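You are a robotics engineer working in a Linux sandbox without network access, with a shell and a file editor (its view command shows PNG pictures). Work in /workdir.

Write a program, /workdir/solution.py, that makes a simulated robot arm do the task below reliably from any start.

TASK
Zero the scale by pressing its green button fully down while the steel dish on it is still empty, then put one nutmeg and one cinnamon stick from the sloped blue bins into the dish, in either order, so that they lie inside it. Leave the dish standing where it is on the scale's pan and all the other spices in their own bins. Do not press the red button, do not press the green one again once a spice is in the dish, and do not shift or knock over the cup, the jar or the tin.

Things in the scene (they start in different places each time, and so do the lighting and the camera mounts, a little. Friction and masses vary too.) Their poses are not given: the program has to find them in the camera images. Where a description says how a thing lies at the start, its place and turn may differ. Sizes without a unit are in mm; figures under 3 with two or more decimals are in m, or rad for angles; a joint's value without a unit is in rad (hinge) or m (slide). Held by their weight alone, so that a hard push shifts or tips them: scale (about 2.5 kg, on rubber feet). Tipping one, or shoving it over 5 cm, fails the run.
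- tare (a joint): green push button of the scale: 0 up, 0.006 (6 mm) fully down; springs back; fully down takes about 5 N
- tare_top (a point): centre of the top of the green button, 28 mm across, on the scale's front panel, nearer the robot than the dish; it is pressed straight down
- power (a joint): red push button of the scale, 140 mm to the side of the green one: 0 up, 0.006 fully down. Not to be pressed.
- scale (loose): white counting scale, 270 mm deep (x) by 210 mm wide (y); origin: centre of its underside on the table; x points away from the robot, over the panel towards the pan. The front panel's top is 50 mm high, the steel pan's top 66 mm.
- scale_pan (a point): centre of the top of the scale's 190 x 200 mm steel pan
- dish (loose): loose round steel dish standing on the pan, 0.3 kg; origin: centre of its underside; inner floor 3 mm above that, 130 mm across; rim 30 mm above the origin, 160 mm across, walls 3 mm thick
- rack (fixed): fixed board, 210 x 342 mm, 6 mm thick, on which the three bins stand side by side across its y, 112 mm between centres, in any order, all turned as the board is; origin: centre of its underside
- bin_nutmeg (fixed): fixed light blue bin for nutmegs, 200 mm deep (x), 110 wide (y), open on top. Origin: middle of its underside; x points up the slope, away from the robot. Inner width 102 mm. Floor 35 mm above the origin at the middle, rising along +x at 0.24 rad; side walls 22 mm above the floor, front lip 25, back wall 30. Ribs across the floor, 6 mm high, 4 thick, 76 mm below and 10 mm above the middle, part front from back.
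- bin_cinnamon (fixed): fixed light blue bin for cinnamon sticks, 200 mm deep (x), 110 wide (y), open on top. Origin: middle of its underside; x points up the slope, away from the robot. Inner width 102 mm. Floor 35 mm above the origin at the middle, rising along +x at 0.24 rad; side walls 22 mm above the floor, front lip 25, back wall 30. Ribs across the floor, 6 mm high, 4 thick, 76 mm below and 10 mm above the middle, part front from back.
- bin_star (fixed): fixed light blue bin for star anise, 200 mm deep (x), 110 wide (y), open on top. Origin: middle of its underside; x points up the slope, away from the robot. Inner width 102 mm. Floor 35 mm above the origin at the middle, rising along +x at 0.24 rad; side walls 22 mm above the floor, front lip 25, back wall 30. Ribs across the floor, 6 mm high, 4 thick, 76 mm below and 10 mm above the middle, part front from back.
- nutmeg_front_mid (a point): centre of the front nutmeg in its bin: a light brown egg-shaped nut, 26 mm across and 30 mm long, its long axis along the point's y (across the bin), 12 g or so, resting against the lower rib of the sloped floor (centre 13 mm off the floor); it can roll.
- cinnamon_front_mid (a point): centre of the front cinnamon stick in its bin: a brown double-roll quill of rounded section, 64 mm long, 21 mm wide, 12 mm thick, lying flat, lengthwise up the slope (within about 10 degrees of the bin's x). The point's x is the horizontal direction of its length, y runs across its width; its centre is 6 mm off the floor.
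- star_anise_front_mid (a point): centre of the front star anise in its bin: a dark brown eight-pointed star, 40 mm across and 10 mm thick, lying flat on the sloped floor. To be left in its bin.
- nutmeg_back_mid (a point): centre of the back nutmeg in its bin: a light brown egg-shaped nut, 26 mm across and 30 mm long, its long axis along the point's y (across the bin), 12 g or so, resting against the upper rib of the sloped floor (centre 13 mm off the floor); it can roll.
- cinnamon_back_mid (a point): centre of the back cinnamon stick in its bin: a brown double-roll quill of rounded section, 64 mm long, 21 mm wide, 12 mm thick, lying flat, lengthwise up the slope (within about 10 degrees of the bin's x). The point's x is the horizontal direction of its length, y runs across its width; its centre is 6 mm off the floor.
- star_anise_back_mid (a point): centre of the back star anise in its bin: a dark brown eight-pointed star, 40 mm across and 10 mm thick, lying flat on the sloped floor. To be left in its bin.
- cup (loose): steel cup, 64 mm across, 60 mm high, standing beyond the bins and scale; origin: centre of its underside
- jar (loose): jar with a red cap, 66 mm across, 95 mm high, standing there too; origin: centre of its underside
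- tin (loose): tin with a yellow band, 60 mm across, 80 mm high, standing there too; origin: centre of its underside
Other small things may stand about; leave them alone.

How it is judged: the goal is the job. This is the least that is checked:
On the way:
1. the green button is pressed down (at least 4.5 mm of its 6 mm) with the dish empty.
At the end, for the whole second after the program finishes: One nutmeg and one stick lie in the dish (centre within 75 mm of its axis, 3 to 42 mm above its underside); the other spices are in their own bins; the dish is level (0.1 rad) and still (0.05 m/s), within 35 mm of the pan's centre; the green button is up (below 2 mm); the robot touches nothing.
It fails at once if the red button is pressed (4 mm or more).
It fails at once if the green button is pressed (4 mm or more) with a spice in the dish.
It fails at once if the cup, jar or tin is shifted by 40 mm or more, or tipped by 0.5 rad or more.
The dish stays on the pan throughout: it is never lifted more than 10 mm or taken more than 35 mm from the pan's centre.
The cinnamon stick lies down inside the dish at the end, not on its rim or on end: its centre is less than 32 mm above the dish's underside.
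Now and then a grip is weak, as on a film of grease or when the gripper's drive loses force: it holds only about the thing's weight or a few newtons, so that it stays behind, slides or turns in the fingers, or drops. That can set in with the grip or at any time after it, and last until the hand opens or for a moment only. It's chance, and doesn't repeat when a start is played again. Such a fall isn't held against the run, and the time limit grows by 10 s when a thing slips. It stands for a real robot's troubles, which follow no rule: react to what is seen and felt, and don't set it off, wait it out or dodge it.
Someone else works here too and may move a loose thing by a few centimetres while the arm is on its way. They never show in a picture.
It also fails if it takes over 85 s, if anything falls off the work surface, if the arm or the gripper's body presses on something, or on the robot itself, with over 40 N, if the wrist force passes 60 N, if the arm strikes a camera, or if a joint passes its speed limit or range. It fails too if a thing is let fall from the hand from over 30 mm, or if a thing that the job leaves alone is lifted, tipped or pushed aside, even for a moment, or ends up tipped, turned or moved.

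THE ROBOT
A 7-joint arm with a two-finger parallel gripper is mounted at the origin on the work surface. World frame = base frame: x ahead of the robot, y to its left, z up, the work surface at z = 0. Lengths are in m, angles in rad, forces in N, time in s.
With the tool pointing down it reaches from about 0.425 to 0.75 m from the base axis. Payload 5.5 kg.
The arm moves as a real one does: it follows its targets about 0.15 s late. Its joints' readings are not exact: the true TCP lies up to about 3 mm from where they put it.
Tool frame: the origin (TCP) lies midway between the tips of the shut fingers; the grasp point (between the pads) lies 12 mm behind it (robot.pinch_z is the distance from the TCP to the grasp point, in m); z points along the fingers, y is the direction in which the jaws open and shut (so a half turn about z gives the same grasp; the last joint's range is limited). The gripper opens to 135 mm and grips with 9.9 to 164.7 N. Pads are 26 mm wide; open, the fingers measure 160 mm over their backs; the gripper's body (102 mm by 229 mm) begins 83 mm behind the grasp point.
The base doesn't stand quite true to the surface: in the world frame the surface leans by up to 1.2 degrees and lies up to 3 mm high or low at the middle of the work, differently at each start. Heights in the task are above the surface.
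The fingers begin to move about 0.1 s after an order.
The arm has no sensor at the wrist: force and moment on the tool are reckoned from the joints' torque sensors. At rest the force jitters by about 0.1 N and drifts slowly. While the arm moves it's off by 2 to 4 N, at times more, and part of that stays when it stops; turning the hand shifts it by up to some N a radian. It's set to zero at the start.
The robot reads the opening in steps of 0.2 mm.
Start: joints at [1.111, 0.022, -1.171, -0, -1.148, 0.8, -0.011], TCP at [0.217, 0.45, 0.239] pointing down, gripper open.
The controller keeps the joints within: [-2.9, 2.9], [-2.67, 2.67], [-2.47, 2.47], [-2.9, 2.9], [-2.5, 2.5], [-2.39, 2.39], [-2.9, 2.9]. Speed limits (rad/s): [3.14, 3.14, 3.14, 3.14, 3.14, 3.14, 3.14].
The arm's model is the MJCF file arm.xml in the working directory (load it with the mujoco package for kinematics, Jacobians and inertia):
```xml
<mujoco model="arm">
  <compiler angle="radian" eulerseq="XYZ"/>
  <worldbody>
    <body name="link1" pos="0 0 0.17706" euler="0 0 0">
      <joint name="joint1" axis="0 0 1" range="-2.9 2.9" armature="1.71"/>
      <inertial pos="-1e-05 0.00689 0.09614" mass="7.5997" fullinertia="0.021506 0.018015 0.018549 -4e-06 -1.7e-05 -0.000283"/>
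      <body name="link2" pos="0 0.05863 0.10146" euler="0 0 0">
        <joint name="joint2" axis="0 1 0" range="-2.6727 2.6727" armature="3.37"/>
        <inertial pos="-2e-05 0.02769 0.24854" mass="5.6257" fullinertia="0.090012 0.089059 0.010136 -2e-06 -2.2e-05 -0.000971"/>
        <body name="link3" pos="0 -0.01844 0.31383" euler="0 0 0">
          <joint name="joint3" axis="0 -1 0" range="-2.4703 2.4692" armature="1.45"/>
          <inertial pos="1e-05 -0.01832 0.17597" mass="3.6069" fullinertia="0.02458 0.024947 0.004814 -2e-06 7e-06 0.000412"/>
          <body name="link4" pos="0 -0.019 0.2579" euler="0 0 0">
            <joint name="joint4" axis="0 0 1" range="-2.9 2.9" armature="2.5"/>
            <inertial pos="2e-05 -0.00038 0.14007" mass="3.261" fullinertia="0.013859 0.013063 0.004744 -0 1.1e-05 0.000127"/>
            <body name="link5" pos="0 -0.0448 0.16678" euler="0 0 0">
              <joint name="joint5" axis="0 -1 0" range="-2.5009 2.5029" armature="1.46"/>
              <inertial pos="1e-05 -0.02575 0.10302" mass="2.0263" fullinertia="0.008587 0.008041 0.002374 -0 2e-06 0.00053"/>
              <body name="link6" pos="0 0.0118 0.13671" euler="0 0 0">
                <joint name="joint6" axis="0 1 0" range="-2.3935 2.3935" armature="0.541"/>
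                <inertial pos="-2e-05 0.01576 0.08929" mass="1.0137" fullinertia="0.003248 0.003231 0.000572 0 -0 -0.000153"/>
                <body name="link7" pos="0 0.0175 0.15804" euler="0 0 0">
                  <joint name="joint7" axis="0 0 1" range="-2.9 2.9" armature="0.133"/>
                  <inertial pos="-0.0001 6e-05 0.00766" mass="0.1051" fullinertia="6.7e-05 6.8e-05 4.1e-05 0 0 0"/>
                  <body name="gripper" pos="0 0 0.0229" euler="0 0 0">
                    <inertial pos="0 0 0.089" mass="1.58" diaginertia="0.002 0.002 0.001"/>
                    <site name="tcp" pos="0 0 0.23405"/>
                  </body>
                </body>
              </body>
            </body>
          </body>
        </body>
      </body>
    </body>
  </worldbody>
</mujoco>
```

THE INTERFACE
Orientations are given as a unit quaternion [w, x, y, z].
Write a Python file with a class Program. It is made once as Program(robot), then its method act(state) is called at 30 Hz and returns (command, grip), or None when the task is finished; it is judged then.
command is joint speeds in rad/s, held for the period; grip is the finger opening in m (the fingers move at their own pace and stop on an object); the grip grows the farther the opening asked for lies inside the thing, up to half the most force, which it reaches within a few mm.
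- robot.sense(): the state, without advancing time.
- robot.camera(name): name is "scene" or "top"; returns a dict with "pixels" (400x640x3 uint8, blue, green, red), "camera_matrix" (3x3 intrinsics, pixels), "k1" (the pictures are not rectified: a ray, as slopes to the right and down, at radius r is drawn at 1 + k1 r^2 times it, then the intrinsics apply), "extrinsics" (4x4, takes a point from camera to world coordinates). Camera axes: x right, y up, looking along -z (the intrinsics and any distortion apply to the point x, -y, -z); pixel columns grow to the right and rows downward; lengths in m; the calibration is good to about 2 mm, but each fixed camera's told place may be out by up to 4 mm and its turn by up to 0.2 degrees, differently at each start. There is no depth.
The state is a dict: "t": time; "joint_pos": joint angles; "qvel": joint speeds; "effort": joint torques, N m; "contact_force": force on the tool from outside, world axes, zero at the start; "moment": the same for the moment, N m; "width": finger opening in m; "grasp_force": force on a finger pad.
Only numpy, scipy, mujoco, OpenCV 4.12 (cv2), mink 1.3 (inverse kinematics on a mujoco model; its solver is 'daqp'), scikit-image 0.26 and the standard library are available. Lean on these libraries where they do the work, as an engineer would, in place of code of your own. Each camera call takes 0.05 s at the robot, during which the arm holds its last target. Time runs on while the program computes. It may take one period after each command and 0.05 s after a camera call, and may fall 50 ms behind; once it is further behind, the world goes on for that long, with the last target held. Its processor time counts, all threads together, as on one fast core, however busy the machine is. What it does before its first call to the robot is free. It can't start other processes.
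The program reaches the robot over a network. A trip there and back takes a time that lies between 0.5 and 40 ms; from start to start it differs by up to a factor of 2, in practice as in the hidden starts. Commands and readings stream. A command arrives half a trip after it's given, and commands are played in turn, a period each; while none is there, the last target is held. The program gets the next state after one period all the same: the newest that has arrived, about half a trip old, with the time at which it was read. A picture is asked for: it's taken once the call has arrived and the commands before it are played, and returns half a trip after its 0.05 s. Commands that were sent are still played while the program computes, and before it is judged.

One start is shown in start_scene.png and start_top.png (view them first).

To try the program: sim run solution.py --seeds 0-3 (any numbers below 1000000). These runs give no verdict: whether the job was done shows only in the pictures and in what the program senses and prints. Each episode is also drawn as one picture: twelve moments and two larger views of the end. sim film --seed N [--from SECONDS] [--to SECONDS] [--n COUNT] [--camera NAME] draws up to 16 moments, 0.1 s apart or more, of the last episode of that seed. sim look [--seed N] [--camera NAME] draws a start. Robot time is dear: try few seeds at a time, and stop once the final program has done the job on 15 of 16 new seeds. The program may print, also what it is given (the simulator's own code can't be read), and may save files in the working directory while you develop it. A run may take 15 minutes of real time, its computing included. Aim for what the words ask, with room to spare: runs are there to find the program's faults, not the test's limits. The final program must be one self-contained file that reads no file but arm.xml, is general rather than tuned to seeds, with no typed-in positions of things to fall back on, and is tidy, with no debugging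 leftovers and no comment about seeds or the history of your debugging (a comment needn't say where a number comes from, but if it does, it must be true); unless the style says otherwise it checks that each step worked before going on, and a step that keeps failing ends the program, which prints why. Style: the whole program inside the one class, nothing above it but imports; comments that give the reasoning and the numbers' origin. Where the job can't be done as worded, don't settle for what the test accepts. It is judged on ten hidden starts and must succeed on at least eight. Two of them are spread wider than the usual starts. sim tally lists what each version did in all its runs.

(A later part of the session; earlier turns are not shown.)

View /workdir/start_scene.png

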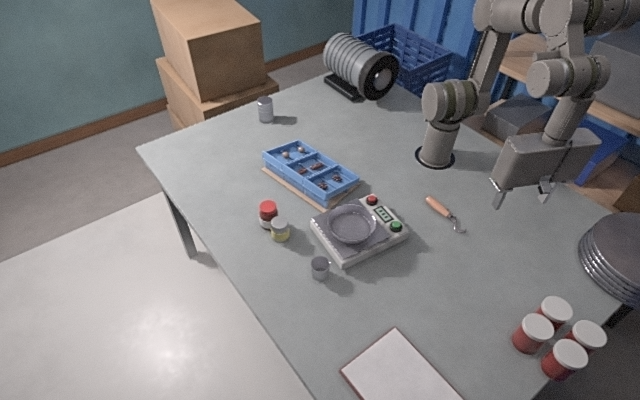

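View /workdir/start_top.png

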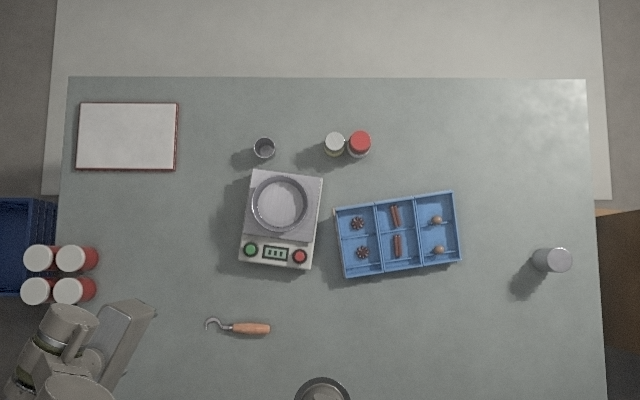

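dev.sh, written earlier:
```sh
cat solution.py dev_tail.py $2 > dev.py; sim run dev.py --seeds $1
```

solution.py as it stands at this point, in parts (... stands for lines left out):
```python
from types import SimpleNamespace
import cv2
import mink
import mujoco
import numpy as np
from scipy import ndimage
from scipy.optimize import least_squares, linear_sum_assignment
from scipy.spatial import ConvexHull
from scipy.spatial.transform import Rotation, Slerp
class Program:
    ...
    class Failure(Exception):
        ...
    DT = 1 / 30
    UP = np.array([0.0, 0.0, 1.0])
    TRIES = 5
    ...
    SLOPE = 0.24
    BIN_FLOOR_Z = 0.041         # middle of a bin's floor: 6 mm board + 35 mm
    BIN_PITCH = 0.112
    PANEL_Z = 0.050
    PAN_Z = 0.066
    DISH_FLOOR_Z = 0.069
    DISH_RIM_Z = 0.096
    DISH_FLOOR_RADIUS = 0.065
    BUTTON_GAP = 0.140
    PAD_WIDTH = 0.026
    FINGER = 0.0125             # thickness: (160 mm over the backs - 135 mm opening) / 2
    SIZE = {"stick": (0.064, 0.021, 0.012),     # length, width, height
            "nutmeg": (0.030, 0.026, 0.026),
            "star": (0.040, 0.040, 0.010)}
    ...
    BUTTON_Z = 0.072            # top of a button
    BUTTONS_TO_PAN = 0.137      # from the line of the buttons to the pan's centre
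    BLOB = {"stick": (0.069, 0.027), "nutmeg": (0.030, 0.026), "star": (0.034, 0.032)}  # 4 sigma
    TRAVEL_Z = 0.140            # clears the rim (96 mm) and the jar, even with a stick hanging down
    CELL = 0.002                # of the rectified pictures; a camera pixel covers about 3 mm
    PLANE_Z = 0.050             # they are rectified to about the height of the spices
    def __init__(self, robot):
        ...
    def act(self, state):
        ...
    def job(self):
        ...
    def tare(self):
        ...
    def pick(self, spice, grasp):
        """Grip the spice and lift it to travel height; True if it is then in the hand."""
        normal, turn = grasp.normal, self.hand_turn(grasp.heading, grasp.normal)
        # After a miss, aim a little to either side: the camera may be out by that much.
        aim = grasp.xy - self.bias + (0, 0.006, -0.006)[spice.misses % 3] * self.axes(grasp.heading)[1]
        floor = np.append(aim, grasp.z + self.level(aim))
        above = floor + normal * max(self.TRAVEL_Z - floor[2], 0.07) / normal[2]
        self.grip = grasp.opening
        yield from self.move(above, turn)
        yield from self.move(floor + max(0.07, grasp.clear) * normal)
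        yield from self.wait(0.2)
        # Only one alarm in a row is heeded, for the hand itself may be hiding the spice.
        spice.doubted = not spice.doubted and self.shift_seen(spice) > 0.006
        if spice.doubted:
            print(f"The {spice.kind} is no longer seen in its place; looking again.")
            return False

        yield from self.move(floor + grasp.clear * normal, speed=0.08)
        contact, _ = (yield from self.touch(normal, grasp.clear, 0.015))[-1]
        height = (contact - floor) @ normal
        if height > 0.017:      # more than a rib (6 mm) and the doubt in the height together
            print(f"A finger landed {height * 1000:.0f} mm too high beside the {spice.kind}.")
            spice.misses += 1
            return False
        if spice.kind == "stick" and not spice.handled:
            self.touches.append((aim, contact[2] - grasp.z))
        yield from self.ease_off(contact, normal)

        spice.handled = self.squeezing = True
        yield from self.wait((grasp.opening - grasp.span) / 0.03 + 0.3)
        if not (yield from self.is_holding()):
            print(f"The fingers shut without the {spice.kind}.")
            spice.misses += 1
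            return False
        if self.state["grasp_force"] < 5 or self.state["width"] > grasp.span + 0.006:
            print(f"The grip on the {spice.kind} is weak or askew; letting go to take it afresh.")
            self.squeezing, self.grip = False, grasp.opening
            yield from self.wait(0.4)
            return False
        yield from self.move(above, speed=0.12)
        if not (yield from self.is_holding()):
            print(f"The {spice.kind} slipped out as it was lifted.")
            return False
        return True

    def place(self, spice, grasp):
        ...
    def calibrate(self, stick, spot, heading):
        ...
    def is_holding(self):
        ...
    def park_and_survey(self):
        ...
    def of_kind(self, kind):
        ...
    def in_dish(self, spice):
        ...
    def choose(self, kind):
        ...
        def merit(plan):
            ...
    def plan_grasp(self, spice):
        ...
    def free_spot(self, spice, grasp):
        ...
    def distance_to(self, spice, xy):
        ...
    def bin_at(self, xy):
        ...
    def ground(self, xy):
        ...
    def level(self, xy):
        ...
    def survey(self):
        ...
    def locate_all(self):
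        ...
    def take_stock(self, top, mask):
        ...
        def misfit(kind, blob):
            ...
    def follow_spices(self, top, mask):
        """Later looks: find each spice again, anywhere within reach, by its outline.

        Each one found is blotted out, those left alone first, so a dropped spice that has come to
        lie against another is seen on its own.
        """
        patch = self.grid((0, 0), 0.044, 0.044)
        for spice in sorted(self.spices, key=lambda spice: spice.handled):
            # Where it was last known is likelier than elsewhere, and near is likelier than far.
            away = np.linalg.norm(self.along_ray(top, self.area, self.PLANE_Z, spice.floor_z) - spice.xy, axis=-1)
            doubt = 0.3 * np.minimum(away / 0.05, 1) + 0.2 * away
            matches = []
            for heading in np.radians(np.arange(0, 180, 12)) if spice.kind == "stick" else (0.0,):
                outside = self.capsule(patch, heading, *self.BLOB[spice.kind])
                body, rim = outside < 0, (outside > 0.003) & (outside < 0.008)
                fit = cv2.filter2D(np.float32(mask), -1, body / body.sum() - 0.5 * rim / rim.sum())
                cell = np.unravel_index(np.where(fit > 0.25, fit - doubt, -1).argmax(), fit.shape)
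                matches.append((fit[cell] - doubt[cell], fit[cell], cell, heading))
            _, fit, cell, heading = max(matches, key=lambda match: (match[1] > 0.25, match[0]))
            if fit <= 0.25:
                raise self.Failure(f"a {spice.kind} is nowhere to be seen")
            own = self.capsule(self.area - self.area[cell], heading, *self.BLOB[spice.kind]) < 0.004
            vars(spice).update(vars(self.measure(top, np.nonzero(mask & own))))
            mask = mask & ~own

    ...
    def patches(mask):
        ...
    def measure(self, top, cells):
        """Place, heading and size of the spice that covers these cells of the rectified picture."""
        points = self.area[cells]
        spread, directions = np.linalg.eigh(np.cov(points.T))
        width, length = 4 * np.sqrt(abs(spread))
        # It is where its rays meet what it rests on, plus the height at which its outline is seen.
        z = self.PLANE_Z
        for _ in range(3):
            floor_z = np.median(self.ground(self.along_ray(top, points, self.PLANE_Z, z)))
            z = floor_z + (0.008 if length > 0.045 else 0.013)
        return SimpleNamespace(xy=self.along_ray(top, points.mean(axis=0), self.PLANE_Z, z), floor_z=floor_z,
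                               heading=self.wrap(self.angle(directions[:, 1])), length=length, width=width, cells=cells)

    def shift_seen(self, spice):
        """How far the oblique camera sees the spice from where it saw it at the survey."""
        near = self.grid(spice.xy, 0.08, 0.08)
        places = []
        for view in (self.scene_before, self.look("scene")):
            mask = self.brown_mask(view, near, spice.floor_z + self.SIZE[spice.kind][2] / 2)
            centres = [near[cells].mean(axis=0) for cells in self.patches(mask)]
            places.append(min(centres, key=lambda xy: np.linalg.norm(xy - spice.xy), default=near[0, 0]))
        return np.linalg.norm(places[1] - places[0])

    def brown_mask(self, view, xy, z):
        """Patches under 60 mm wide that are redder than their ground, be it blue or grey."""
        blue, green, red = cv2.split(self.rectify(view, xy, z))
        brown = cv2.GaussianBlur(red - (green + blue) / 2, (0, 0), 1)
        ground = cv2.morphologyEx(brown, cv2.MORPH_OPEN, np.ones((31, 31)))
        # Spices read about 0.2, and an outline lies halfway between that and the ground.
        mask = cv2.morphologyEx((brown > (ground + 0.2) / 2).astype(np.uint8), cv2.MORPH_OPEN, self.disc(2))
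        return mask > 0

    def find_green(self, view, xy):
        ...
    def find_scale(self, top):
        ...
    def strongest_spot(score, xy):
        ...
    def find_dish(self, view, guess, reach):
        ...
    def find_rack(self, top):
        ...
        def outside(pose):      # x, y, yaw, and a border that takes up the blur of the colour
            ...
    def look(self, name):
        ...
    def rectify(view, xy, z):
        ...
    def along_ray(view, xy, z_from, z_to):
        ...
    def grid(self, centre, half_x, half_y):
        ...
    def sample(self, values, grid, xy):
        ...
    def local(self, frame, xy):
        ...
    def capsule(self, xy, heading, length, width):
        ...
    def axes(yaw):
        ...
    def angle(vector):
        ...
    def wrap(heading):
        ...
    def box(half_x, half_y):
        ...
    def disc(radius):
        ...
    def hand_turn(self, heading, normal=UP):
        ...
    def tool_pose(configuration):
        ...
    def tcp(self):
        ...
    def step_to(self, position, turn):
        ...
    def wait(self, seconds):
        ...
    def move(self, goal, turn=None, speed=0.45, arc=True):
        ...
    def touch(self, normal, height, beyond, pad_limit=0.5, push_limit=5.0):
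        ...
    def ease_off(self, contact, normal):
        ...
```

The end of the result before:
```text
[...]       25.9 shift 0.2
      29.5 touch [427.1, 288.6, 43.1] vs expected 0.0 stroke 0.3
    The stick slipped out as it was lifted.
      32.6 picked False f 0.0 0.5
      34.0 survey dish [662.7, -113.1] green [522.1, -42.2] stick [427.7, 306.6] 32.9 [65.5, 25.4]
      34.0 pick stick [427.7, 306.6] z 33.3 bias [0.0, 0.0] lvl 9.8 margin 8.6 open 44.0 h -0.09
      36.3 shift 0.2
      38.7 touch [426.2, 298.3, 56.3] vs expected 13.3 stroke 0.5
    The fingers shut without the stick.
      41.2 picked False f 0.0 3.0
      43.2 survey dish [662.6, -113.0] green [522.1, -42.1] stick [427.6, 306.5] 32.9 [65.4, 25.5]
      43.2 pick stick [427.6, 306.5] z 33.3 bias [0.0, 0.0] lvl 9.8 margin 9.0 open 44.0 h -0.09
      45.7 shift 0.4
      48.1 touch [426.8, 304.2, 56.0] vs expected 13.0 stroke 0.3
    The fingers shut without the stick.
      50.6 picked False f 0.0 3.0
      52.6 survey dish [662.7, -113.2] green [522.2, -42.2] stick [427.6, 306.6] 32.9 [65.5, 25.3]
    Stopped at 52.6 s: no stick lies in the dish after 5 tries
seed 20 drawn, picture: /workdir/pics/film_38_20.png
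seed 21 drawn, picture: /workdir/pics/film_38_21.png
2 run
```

```bash
cd /workdir; python - <<'E'
import pickle,numpy as np
log,_=pickle.load(open('data/run_16293_20515.pkl','rb'))
F=np.array([np.linalg.norm(l['contact_force']) for l in log]);i=F.argmax()
for l in log[i-12:i+6]:print(round(l['t'],2),(l['tcp']*1e3).round(1),(l['tgt']*1e3).round(1),l['contact_force'].round(1),round(l['width']*1e3,1),round(l['grasp_force'],1))
from scipy.signal import find_peaks
print([(round(log[k]['t'],1),round(F[k])) for k in find_peaks(F,25,distance=30)[0]])
E
```

```text
31.48 [427.1 288.3  44.8] [426.6 288.1  44.1] [ 1.7 -2.7  2.5] 21.1 1.8
31.52 [427.1 288.3  44.8] [426.6 288.1  44.1] [ 1.7 -2.7  2.5] 20.0 1.8
31.55 [427.1 288.2  44.8] [426.6 288.1  44.1] [ 1.7 -2.8  2.4] 19.0 1.8
31.58 [427.1 288.2  44.8] [426.6 288.1  44.1] [ 1.7 -2.8  2.4] 17.9 1.7
31.62 [427.1 288.2  44.8] [426.6 288.1  44.1] [ 1.6 -2.8  2.3] 17.0 1.7
31.65 [427.1 288.2  44.8] [426.6 288.1  44.1] [ 1.7 -2.8  2. ] 16.1 1.6
31.68 [427.1 288.2  44.8] [426.6 288.1  44.1] [ 1.7 -2.8  2.1] 15.0 1.6
31.72 [427.1 288.2  44.8] [426.6 288.1  44.1] [ 1.3 -3.3  3.6] 14.0 4.6
31.75 [427.1 288.2  44.8] [426.6 288.1  44.1] [-1.  -4.5 11.7] 13.1 11.9
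31.78 [427.2 288.3  44.9] [426.5 288.1  44.5] [-4.6 -3.  21. ] 12.3 19.0
31.82 [427.1 288.2  45. ] [426.3 288.2  45.4] [-8.2 -9.3 36.9] 11.4 26.9
31.85 [427.2 288.3  45. ] [425.9 288.2  47.1] [-12.5  -4.5  44.6] 10.5 25.3
31.88 [427.2 288.5  45.1] [425.3 288.4  49.6] [-11.2  -3.1  53.5] 9.5 34.7
31.92 [427.2 288.9  45. ] [424.4 288.5  53. ] [-7.2  0.  39.7] 10.9 20.1
31.95 [427.2 289.1  45. ] [423.4 288.7  57.3] [-6.5 -2.2 39.1] 11.2 20.0
31.98 [427.2 289.   45. ] [422.2 288.9  62.4] [-6.4 -3.9 40. ] 11.1 22.5
32.02 [427.2 289.   45.1] [420.8 289.2  68.1] [-7.8 -7.1 41.8] 10.6 24.0
32.05 [427.3 289.1  45.4] [419.2 289.5  74.5] [-6.7 -5.9 22.5] 9.8 15.1
[(19.0, 29), (31.9, 55), (48.2, 29)]
```

```bash
cd /workdir; python - <<'E'
s=open('solution.py').read()
def rep(a,b):
    global s
    assert s.count(a)==1,a
    s=s.replace(a,b)
rep('''        if height > 0.017:      # more than a rib (6 mm) and the doubt in the height together
''','''        # Too high means on a wall (22 mm) or on the stick (12 mm); beside the nutmeg a rib (6 mm) is
        # in order. The limit grows with each miss, in case the floor itself lies high.
        if height > (0.009 if spice.kind == "stick" else 0.015) + 0.001 * spice.misses:
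''')
rep('''        if spice.kind == "stick" and not spice.handled:
            self.touches.append((aim, contact[2] - grasp.z))
''','')
rep('''            print(f"The {spice.kind} slipped out as it was lifted.")
            return False
''','''            print(f"The {spice.kind} slipped out as it was lifted.")
            return False
        if spice.kind == "stick" and grasp.span < self.SIZE["stick"][0]:     # that touch was on no rib
            self.touches.append((aim, contact[2] - grasp.z))
''')
rep('''        # After a miss, aim a little to either side: the camera may be out by that much.
        aim = grasp.xy - self.bias + (0, 0.006, -0.006)[spice.misses % 3] * self.axes(grasp.heading)[1]
''','''        # After a miss the top camera may be out, so aim to either side: first where the other one sees it.
        across = self.axes(grasp.heading)[1]
        side = np.sign((self.seen_at(self.scene_before, spice) - spice.xy) @ across)
        aim = grasp.xy - self.bias + side * (0, 0.007, -0.007, 0.012, -0.012)[spice.misses] * across
''')
rep('''        spice.doubted = not spice.doubted and self.shift_seen(spice) > 0.006''','''        shift = self.seen_at(self.look("scene"), spice) - self.seen_at(self.scene_before, spice)
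        spice.doubted = not spice.doubted and np.linalg.norm(shift) > 0.006''')
a=s.index("    def shift_seen");b=s.index("    def brown_mask")
s=s[:a]+'''    def seen_at(self, view, spice):
        """Centre of the brown patch nearest to the spice's place; a point far off if there is none."""
        near = self.grid(spice.xy, 0.08, 0.08)
        mask = self.brown_mask(view, near, spice.floor_z + self.SIZE[spice.kind][2] / 2)
        centres = [near[cells].mean(axis=0) for cells in self.patches(mask)]
        return min(centres, key=lambda xy: np.linalg.norm(xy - spice.xy), default=near[0, 0])

'''+s[b:]
rep('''            vars(spice).update(vars(self.measure(top, np.nonzero(mask & own))))
''','''            found = self.measure(top, np.nonzero(mask & own))
            if np.linalg.norm(found.xy - spice.xy) > 0.015:
                spice.misses = 0        # misses at its old place say nothing about the new one
            vars(spice).update(vars(found))
''')
rep("length=length, width=width, cells=cells)","length=length, width=width,\n                               cells=cells)")
open('solution.py','w').write(s)
s=open('dev_tail.py').read()
a=s.index("    def shift_seen")
s=s[:a]+'''    def seen_at(self,v,s):
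        d=Base.seen_at(self,v,s)
        if v is not self.scene_before: self.say('shift',np.linalg.norm(d-Base.seen_at(self,self.scene_before,s)))
        return d
'''
open('dev_tail.py','w').write(s)
E
bash dev.sh 21-21 f2.py | grep -v eased;  bash dev.sh 22-27 drop_tail.py | grep -v eased
```

```text
seed 21: ran (55.65 s, 1.16 s of it while the program computed)
  peaks (forces smoothed over 0.04 s; joint_speed as a share of its limit): {'wrist_N': 16.91, 'joint_speed': 0.76}
  printed:
    data/run_16434_24459.pkl
      0.0 survey dish [662.7, -113.1] green [522.2, -42.1]
      4.9 touch [522.7, -42.1, 68.9] vs expected -3.1 stroke 6.5
      5.3 pick stick [426.0, 292.3] z 33.3 bias [0.0, 0.0] lvl 2.0 margin 10.1 open 46.0 h -0.11
      6.9 shift 0.1
      9.5 touch [425.9, 293.8, 45.9] vs expected 10.7 stroke 2.6
    A finger landed 11 mm too high beside the stick.
      9.5 picked False f 6.5 46.0
      11.6 survey dish [662.7, -113.1] green [522.1, -42.1]
      11.6 pick stick [426.0, 292.6] z 33.4 bias [0.0, 0.0] lvl 2.0 margin 10.5 open 46.0 h -0.10
      14.0 shift 0.1
      17.6 touch [427.2, 287.5, 35.2] vs expected -0.3 stroke 0.3
      20.6 picked True f 31.4 20.3
      26.4 touch [671.1, -93.2, 71.1] vs expected -0.6 stroke -71.1
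      30.2 survey dish [662.7, -109.2] green [522.2, -42.2] stick [669.7, -71.8] 69.0 [69.8, 27.0]
      30.2 pick nutmeg [414.8, 408.0] z 26.4 bias [0.0, 0.0] lvl 1.7 margin 8.3 open 53.0 h -0.17
      32.6 shift 0.3
      34.5 touch [413.4, 411.1, 49.4] vs expected 21.9 stroke 0.5
    A finger landed 22 mm too high beside the nutmeg.
      34.5 picked False f 3.1 53.0
      36.6 survey dish [662.6, -109.1] green [522.1, -42.2] stick [669.8, -71.8] 69.0 [69.6, 27.1]
      36.6 pick nutmeg [415.1, 409.2] z 26.5 bias [0.0, 0.0] lvl 1.7 margin 9.0 open 53.0 h -0.17
      39.0 shift 0.2
      42.1 touch [416.7, 404.9, 33.0] vs expected 4.9 stroke 0.3
      45.0 picked True f 30.9 27.8
      50.0 touch [655.2, -121.2, 77.6] vs expected 5.8 stroke -77.6
      53.7 survey dish [662.7, -109.1] green [522.1, -42.1] stick [670.0, -71.9] 69.0 [70.0, 26.8] nutmeg [655.0, -105.9] 69.0 [30.6, 26.5]
    Done at 53.7 s: scale zeroed, stick and nutmeg seen in the dish.
seed 21 drawn, picture: /workdir/pics/film_39_21.png
1 run
seed 22: ran (47.38 s, 1.25 s of it while the program computed)
  peaks (forces smoothed over 0.04 s; joint_speed as a share of its limit): {'wrist_N': 20.19, 'joint_speed': 0.54}
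  printed:
    data/run_16542_26432.pkl
      0.0 survey dish [508.6, 267.7] green [355.7, 282.3]
      4.9 touch [356.1, 282.6, 64.6] vs expected -7.4 stroke 6.2
      5.4 pick stick [557.7, -99.7] z 32.9 bias [0.0, 0.0] lvl -0.5 margin 13.0 open 48.0 h 0.09
      7.0 shift 0.6
      10.7 touch [560.0, -99.2, 31.6] vs expected -1.1 stroke 0.2
      13.8 picked True f 31.8 20.3
      14.8 DROP [521.0, 67.6, 145.4] u 0.44
    The stick slipped out on the way.
      17.1 survey dish [508.6, 267.7] green [355.7, 282.3] stick [508.4, 178.4] 66.0 [72.3, 28.5]
      17.1 pick stick [508.4, 178.4] z 66.0 bias [0.0, 0.0] lvl -1.1 margin 7.7 open 92.0 h 1.38
      19.4 shift 0.3
      23.4 touch [507.6, 170.3, 64.1] vs expected -0.8 stroke 0.1
      26.2 picked True f 33.6 62.1
      30.4 touch [509.2, 267.6, 68.2] vs expected 0.3 stroke -68.2
      33.6 survey dish [510.6, 273.7] green [355.7, 282.3] stick [509.4, 274.9] 69.0 [72.1, 30.3]
      33.6 pick nutmeg [520.9, 13.0] z 26.0 bias [0.0, 0.0] lvl -1.2 margin 10.0 open 52.0 h 0.06
      36.1 shift 0.6
      39.0 touch [523.4, 12.2, 30.4] vs expected 5.5 stroke 0.3
      42.0 picked True f 30.1 27.9
      43.0 DROP [500.6, 182.7, 144.4] u 0.64
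    The nutmeg slipped out on the way.
      45.3 survey dish [510.6, 273.7] green [355.7, 282.3] stick [508.1, 273.9] 69.0 [70.4, 34.0] nutmeg [494.7, 251.9] 69.0 [32.9, 17.9]
    Done at 45.3 s: scale zeroed, stick and nutmeg seen in the dish.
seed 23: stopped at 85.00 s: out of time (85.0 s, 1.9 s of it while the program computed)
  peaks (forces smoothed over 0.04 s; joint_speed as a share of its limit): {'wrist_N': 17.62, 'joint_speed': 0.76}
  printed:
    data/run_16543_26434.pkl
      0.0 survey dish [637.3, -294.3] green [522.4, -185.6]
      5.1 touch [523.0, -185.8, 69.4] vs expected -2.6 stroke 6.3
      5.5 pick stick [532.2, 211.1] z 33.0 bias [0.0, 0.0] lvl 1.8 margin 11.0 open 46.0 h -0.03
      7.1 shift 0.2
      11.0 touch [534.7, 209.4, 33.0] vs expected -2.0 stroke 0.3
      14.0 picked True f 31.3 20.3
      15.3 DROP [568.0, -27.3, 145.6] u 0.47
    The stick slipped out on the way.
      18.5 survey dish [637.3, -294.3] green [522.4, -185.6] stick [610.6, -164.0] 0.0 [59.6, 21.9]
      18.5 pick stick [610.6, -164.0] z 0.0 bias [0.0, 0.0] lvl 2.8 margin 3.6 open 87.0 h 1.23
      21.4 shift 0.6
      26.5 touch [611.6, -155.4, 43.0] vs expected 40.2 stroke 5.3
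    A finger landed 40 mm too high beside the stick.
      26.5 picked False f 0.5 87.0
      28.9 survey dish [637.3, -294.3] green [522.3, -185.6] stick [610.3, -164.1] 0.0 [58.7, 22.5]
      28.9 pick stick [610.3, -164.1] z 0.0 bias [0.0, 0.0] lvl 2.8 margin 3.6 open 87.0 h 1.23
      31.7 shift 1.3
      36.2 touch [604.6, -153.5, 53.1] vs expected 50.3 stroke 0.5
    A finger landed 50 mm too high beside the stick.
      36.2 picked False f 0.8 87.0
      38.5 survey dish [637.3, -294.3] green [522.4, -185.6] stick [610.2, -164.2] 0.0 [58.7, 21.8]
      38.5 pick stick [610.2, -164.2] z 0.0 bias [0.0, 0.0] lvl 2.7 margin 6.2 open 87.0 h 1.23
      41.5 shift 0.4
      49.2 touch [618.7, -155.4, 3.9] vs expected 1.1 stroke 0.2
      52.4 picked True f 31.0 62.4
      56.2 touch [637.7, -294.3, 76.7] vs expected 4.7 stroke -76.7
      60.2 survey dish [637.2, -294.5] green [522.2, -186.0] stick [634.3, -306.1] 69.0 [74.7, 31.1]
      60.2 pick nutmeg [485.7, 106.0] z 26.2 bias [0.0, 0.0] lvl 1.0 margin 9.0 open 53.0 h -0.16
      62.8 shift 0.2
      65.8 touch [487.7, 103.9, 32.4] vs expected 5.3 stroke 0.6
      68.8 picked True f 30.3 27.9
      69.8 DROP [533.5, -43.9, 145.3] u 0.37
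    The nutmeg slipped out on the way.
      73.0 survey dish [637.2, -294.6] green [522.2, -186.0] stick [634.2, -306.0] 69.0 [74.3, 30.7] nutmeg [785.3, -73.8] 0.0 [29.2, 25.1]
      73.0 pick nutmeg [785.3, -73.8] z 0.0 bias [0.0, 0.0] lvl 2.0 margin 14.0 open 58.0 h 0.63
      76.0 shift 0.2
      83.7 touch [785.7, -73.8, 3.7] vs expected 1.7 stroke 0.1
seed 24: ran (73.86 s, 1.68 s of it while the program computed)
  peaks (forces smoothed over 0.04 s; joint_speed as a share of its limit): {'wrist_N': 17.15, 'joint_speed': 0.55}
  printed:
    data/run_16542_26436.pkl
      0.0 survey dish [564.7, 251.3] green [426.2, 320.0]
      4.4 touch [426.7, 320.5, 69.1] vs expected -2.9 stroke 6.6
      4.8 pick stick [534.0, -248.0] z 32.6 bias [0.0, 0.0] lvl 0.3 margin 12.5 open 48.0 h 0.04
      6.7 shift 0.3
      10.9 touch [537.4, -248.8, 27.6] vs expected -5.7 stroke 0.3
      14.0 picked True f 31.3 20.3
      15.4 DROP [533.9, 39.2, 143.4] u 0.55
    The stick slipped out on the way.
      17.9 survey dish [564.7, 251.2] green [426.2, 319.9] stick [523.7, 102.1] 0.0 [70.7, 29.8]
      17.9 pick stick [523.7, 102.1] z 0.0 bias [0.0, 0.0] lvl 0.8 margin 7.0 open 42.0 h -0.19
      20.4 shift 0.4
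      28.3 touch [523.6, 99.2, 0.9] vs expected 0.2 stroke 0.1
      31.4 picked True f 31.3 20.3
      35.5 touch [573.0, 271.8, 74.8] vs expected 3.8 stroke -74.8
      39.0 survey dish [564.7, 251.2] green [426.2, 319.9] stick [573.7, 274.0] 69.0 [75.2, 32.3]
      39.0 pick nutmeg [503.9, -26.6] z 26.1 bias [0.8, 2.9] lvl -0.7 margin 11.4 open 54.0 h 0.01
      41.5 shift 0.2
      44.6 touch [506.0, -29.5, 29.5] vs expected 4.0 stroke 0.2
      47.6 picked True f 30.7 27.9
      48.2 DROP [492.0, 19.0, 143.0] u 0.15
    The nutmeg slipped out on the way.
      50.7 survey dish [564.7, 251.2] green [426.2, 319.9] stick [573.4, 274.1] 69.0 [74.5, 32.4] nutmeg [536.7, 92.3] 0.0 [31.5, 28.6]
      50.7 pick nutmeg [536.7, 92.3] z 0.0 bias [0.8, 2.9] lvl 0.7 margin 9.4 open 54.0 h -0.25
      53.2 shift 0.6
      61.1 touch [536.1, 87.2, 1.1] vs expected 0.3 stroke 0.3
      64.3 picked True f 30.3 26.8
      68.5 touch [556.3, 232.9, 74.2] vs expected 3.3 stroke -74.2
      71.7 survey dish [564.7, 251.3] green [426.1, 319.9] stick [573.5, 274.2] 69.0 [74.1, 32.2] nutmeg [552.5, 242.0] 69.0 [33.3, 30.3]
    Done at 71.7 s: scale zeroed, stick and nutmeg seen in the dish.
seed 25: ran (54.32 s, 1.46 s of it while the program computed)
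  peaks (forces smoothed over 0.04 s; joint_speed as a share of its limit): {'wrist_N': 18.29, 'joint_speed': 0.76}
  printed:
    data/run_16542_26438.pkl
      0.0 survey dish [533.1, -239.2] green [388.3, -191.3]
    The scale has been moved; looking again.
      4.6 survey dish [533.1, -241.2] green [388.3, -191.3]
      9.7 touch [388.7, -191.5, 70.4] vs expected -1.6 stroke 6.4
      10.1 pick stick [563.4, 67.0] z 32.5 bias [0.0, 0.0] lvl 3.2 margin 12.5 open 48.0 h -0.16
      11.7 shift 0.7
      15.7 touch [566.4, 66.3, 32.1] vs expected -3.8 stroke 0.3
      18.8 picked True f 35.3 20.3
      19.8 DROP [540.4, -115.4, 144.6] u 0.56
    The stick slipped out on the way.
      22.5 survey dish [533.1, -239.2] green [388.3, -191.3] stick [549.9, -202.9] 69.0 [73.7, 30.0]
      22.5 pick nutmeg [538.7, 179.9] z 25.4 bias [0.0, 0.0] lvl 0.3 margin 11.0 open 53.0 h -0.06
      24.9 shift 0.6
      27.9 touch [541.4, 179.4, 30.4] vs expected 4.6 stroke 0.2
      30.9 picked True f 33.5 27.8
      32.1 DROP [518.5, -35.8, 145.0] u 0.49
    The nutmeg slipped out on the way.
      35.1 survey dish [533.1, -239.3] green [388.3, -191.4] stick [549.6, -202.6] 69.0 [73.4, 30.0] nutmeg [506.3, -14.0] 0.0 [27.7, 23.4]
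      35.1 pick nutmeg [506.3, -14.0] z 0.0 bias [0.0, 0.0] lvl 1.5 margin 10.6 open 58.0 h 1.25
      37.7 shift 0.0
      41.3 touch [506.9, -13.7, 1.6] vs expected 0.1 stroke 0.3
      44.6 picked True f 31.5 27.3
      48.5 touch [525.4, -247.9, 73.1] vs expected 1.2 stroke -73.1
      52.3 survey dish [533.1, -239.2] green [388.2, -191.3] stick [549.9, -202.9] 69.0 [75.3, 30.9] nutmeg [516.6, -243.1] 69.0 [32.3, 27.6]
    Done at 52.3 s: scale zeroed, stick and nutmeg seen in the dish.
seed 26: ran (34.56 s, 1.23 s of it while the program computed)
  peaks (forces smoothed over 0.04 s; joint_speed as a share of its limit): {'wrist_N': 16.9, 'joint_speed': 0.76}
  printed:
    data/run_16634_30892.pkl
      0.0 survey dish [614.2, -244.8] green [494.2, -145.9]
      5.5 touch [494.7, -146.0, 64.5] vs expected -7.6 stroke 6.3
      6.0 pick stick [580.0, -0.6] z 32.7 bias [0.0, 0.0] lvl -1.0 margin 12.0 open 47.0 h 0.11
      7.3 shift 0.5
      11.2 touch [582.7, 0.5, 29.2] vs expected -2.7 stroke 0.3
      14.3 picked True f 31.3 20.3
      14.9 DROP [578.2, -105.7, 145.1] u 0.42
    The stick slipped out on the way.
      17.7 survey dish [614.2, -244.6] green [494.2, -145.7] stick [606.8, -256.2] 69.0 [74.6, 31.1]
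      17.7 pick nutmeg [540.0, 115.8] z 25.8 bias [0.0, 0.0] lvl -2.5 margin 8.2 open 53.0 h 0.08
      20.1 shift 0.6
      23.2 touch [543.0, 113.7, 27.5] vs expected 4.2 stroke 0.3
      26.2 picked True f 30.5 27.9
      27.1 DROP [557.4, -28.2, 145.4] u 0.39
    The nutmeg slipped out on the way.
    Stopped at 32.7 s: a nutmeg is nowhere to be seen
seed 27: ran (18.62 s, 0.38 s of it while the program computed)
  peaks (forces smoothed over 0.04 s; joint_speed as a share of its limit): {'wrist_N': 17.33, 'joint_speed': 0.43}
  printed:
    data/run_16661_32382.pkl
      0.0 survey dish [626.5, 190.6] green [492.3, 269.6]
      4.5 touch [492.9, 269.9, 69.3] vs expected -2.7 stroke 6.6
      4.9 pick stick [550.1, -134.2] z 33.0 bias [0.0, 0.0] lvl 1.8 margin 11.9 open 47.0 h -0.24
      6.5 shift 0.2
      10.2 touch [552.8, -133.5, 33.5] vs expected -1.5 stroke 0.2
      13.3 picked True f 31.3 20.3
      14.0 DROP [549.5, -53.6, 143.3] u 0.23
    The stick slipped out on the way.
      16.7 survey dish [626.5, 190.6] green [492.2, 269.6] stick [565.5, 61.9] 0.0 [65.7, 25.0]
    Stopped at 16.7 s: the stick lies where the fingers cannot get at it
seed 22 drawn, picture: /workdir/pics/film_45_22.png
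seed 23 drawn, picture: /workdir/pics/film_45_23.png
seed 24 drawn, picture: /workdir/pics/film_45_24.png
seed 25 drawn, picture: /workdir/pics/film_45_25.png
seed 26 drawn, picture: /workdir/pics/film_45_26.png
seed 27 drawn, picture: /workdir/pics/film_45_27.png
6 run
```

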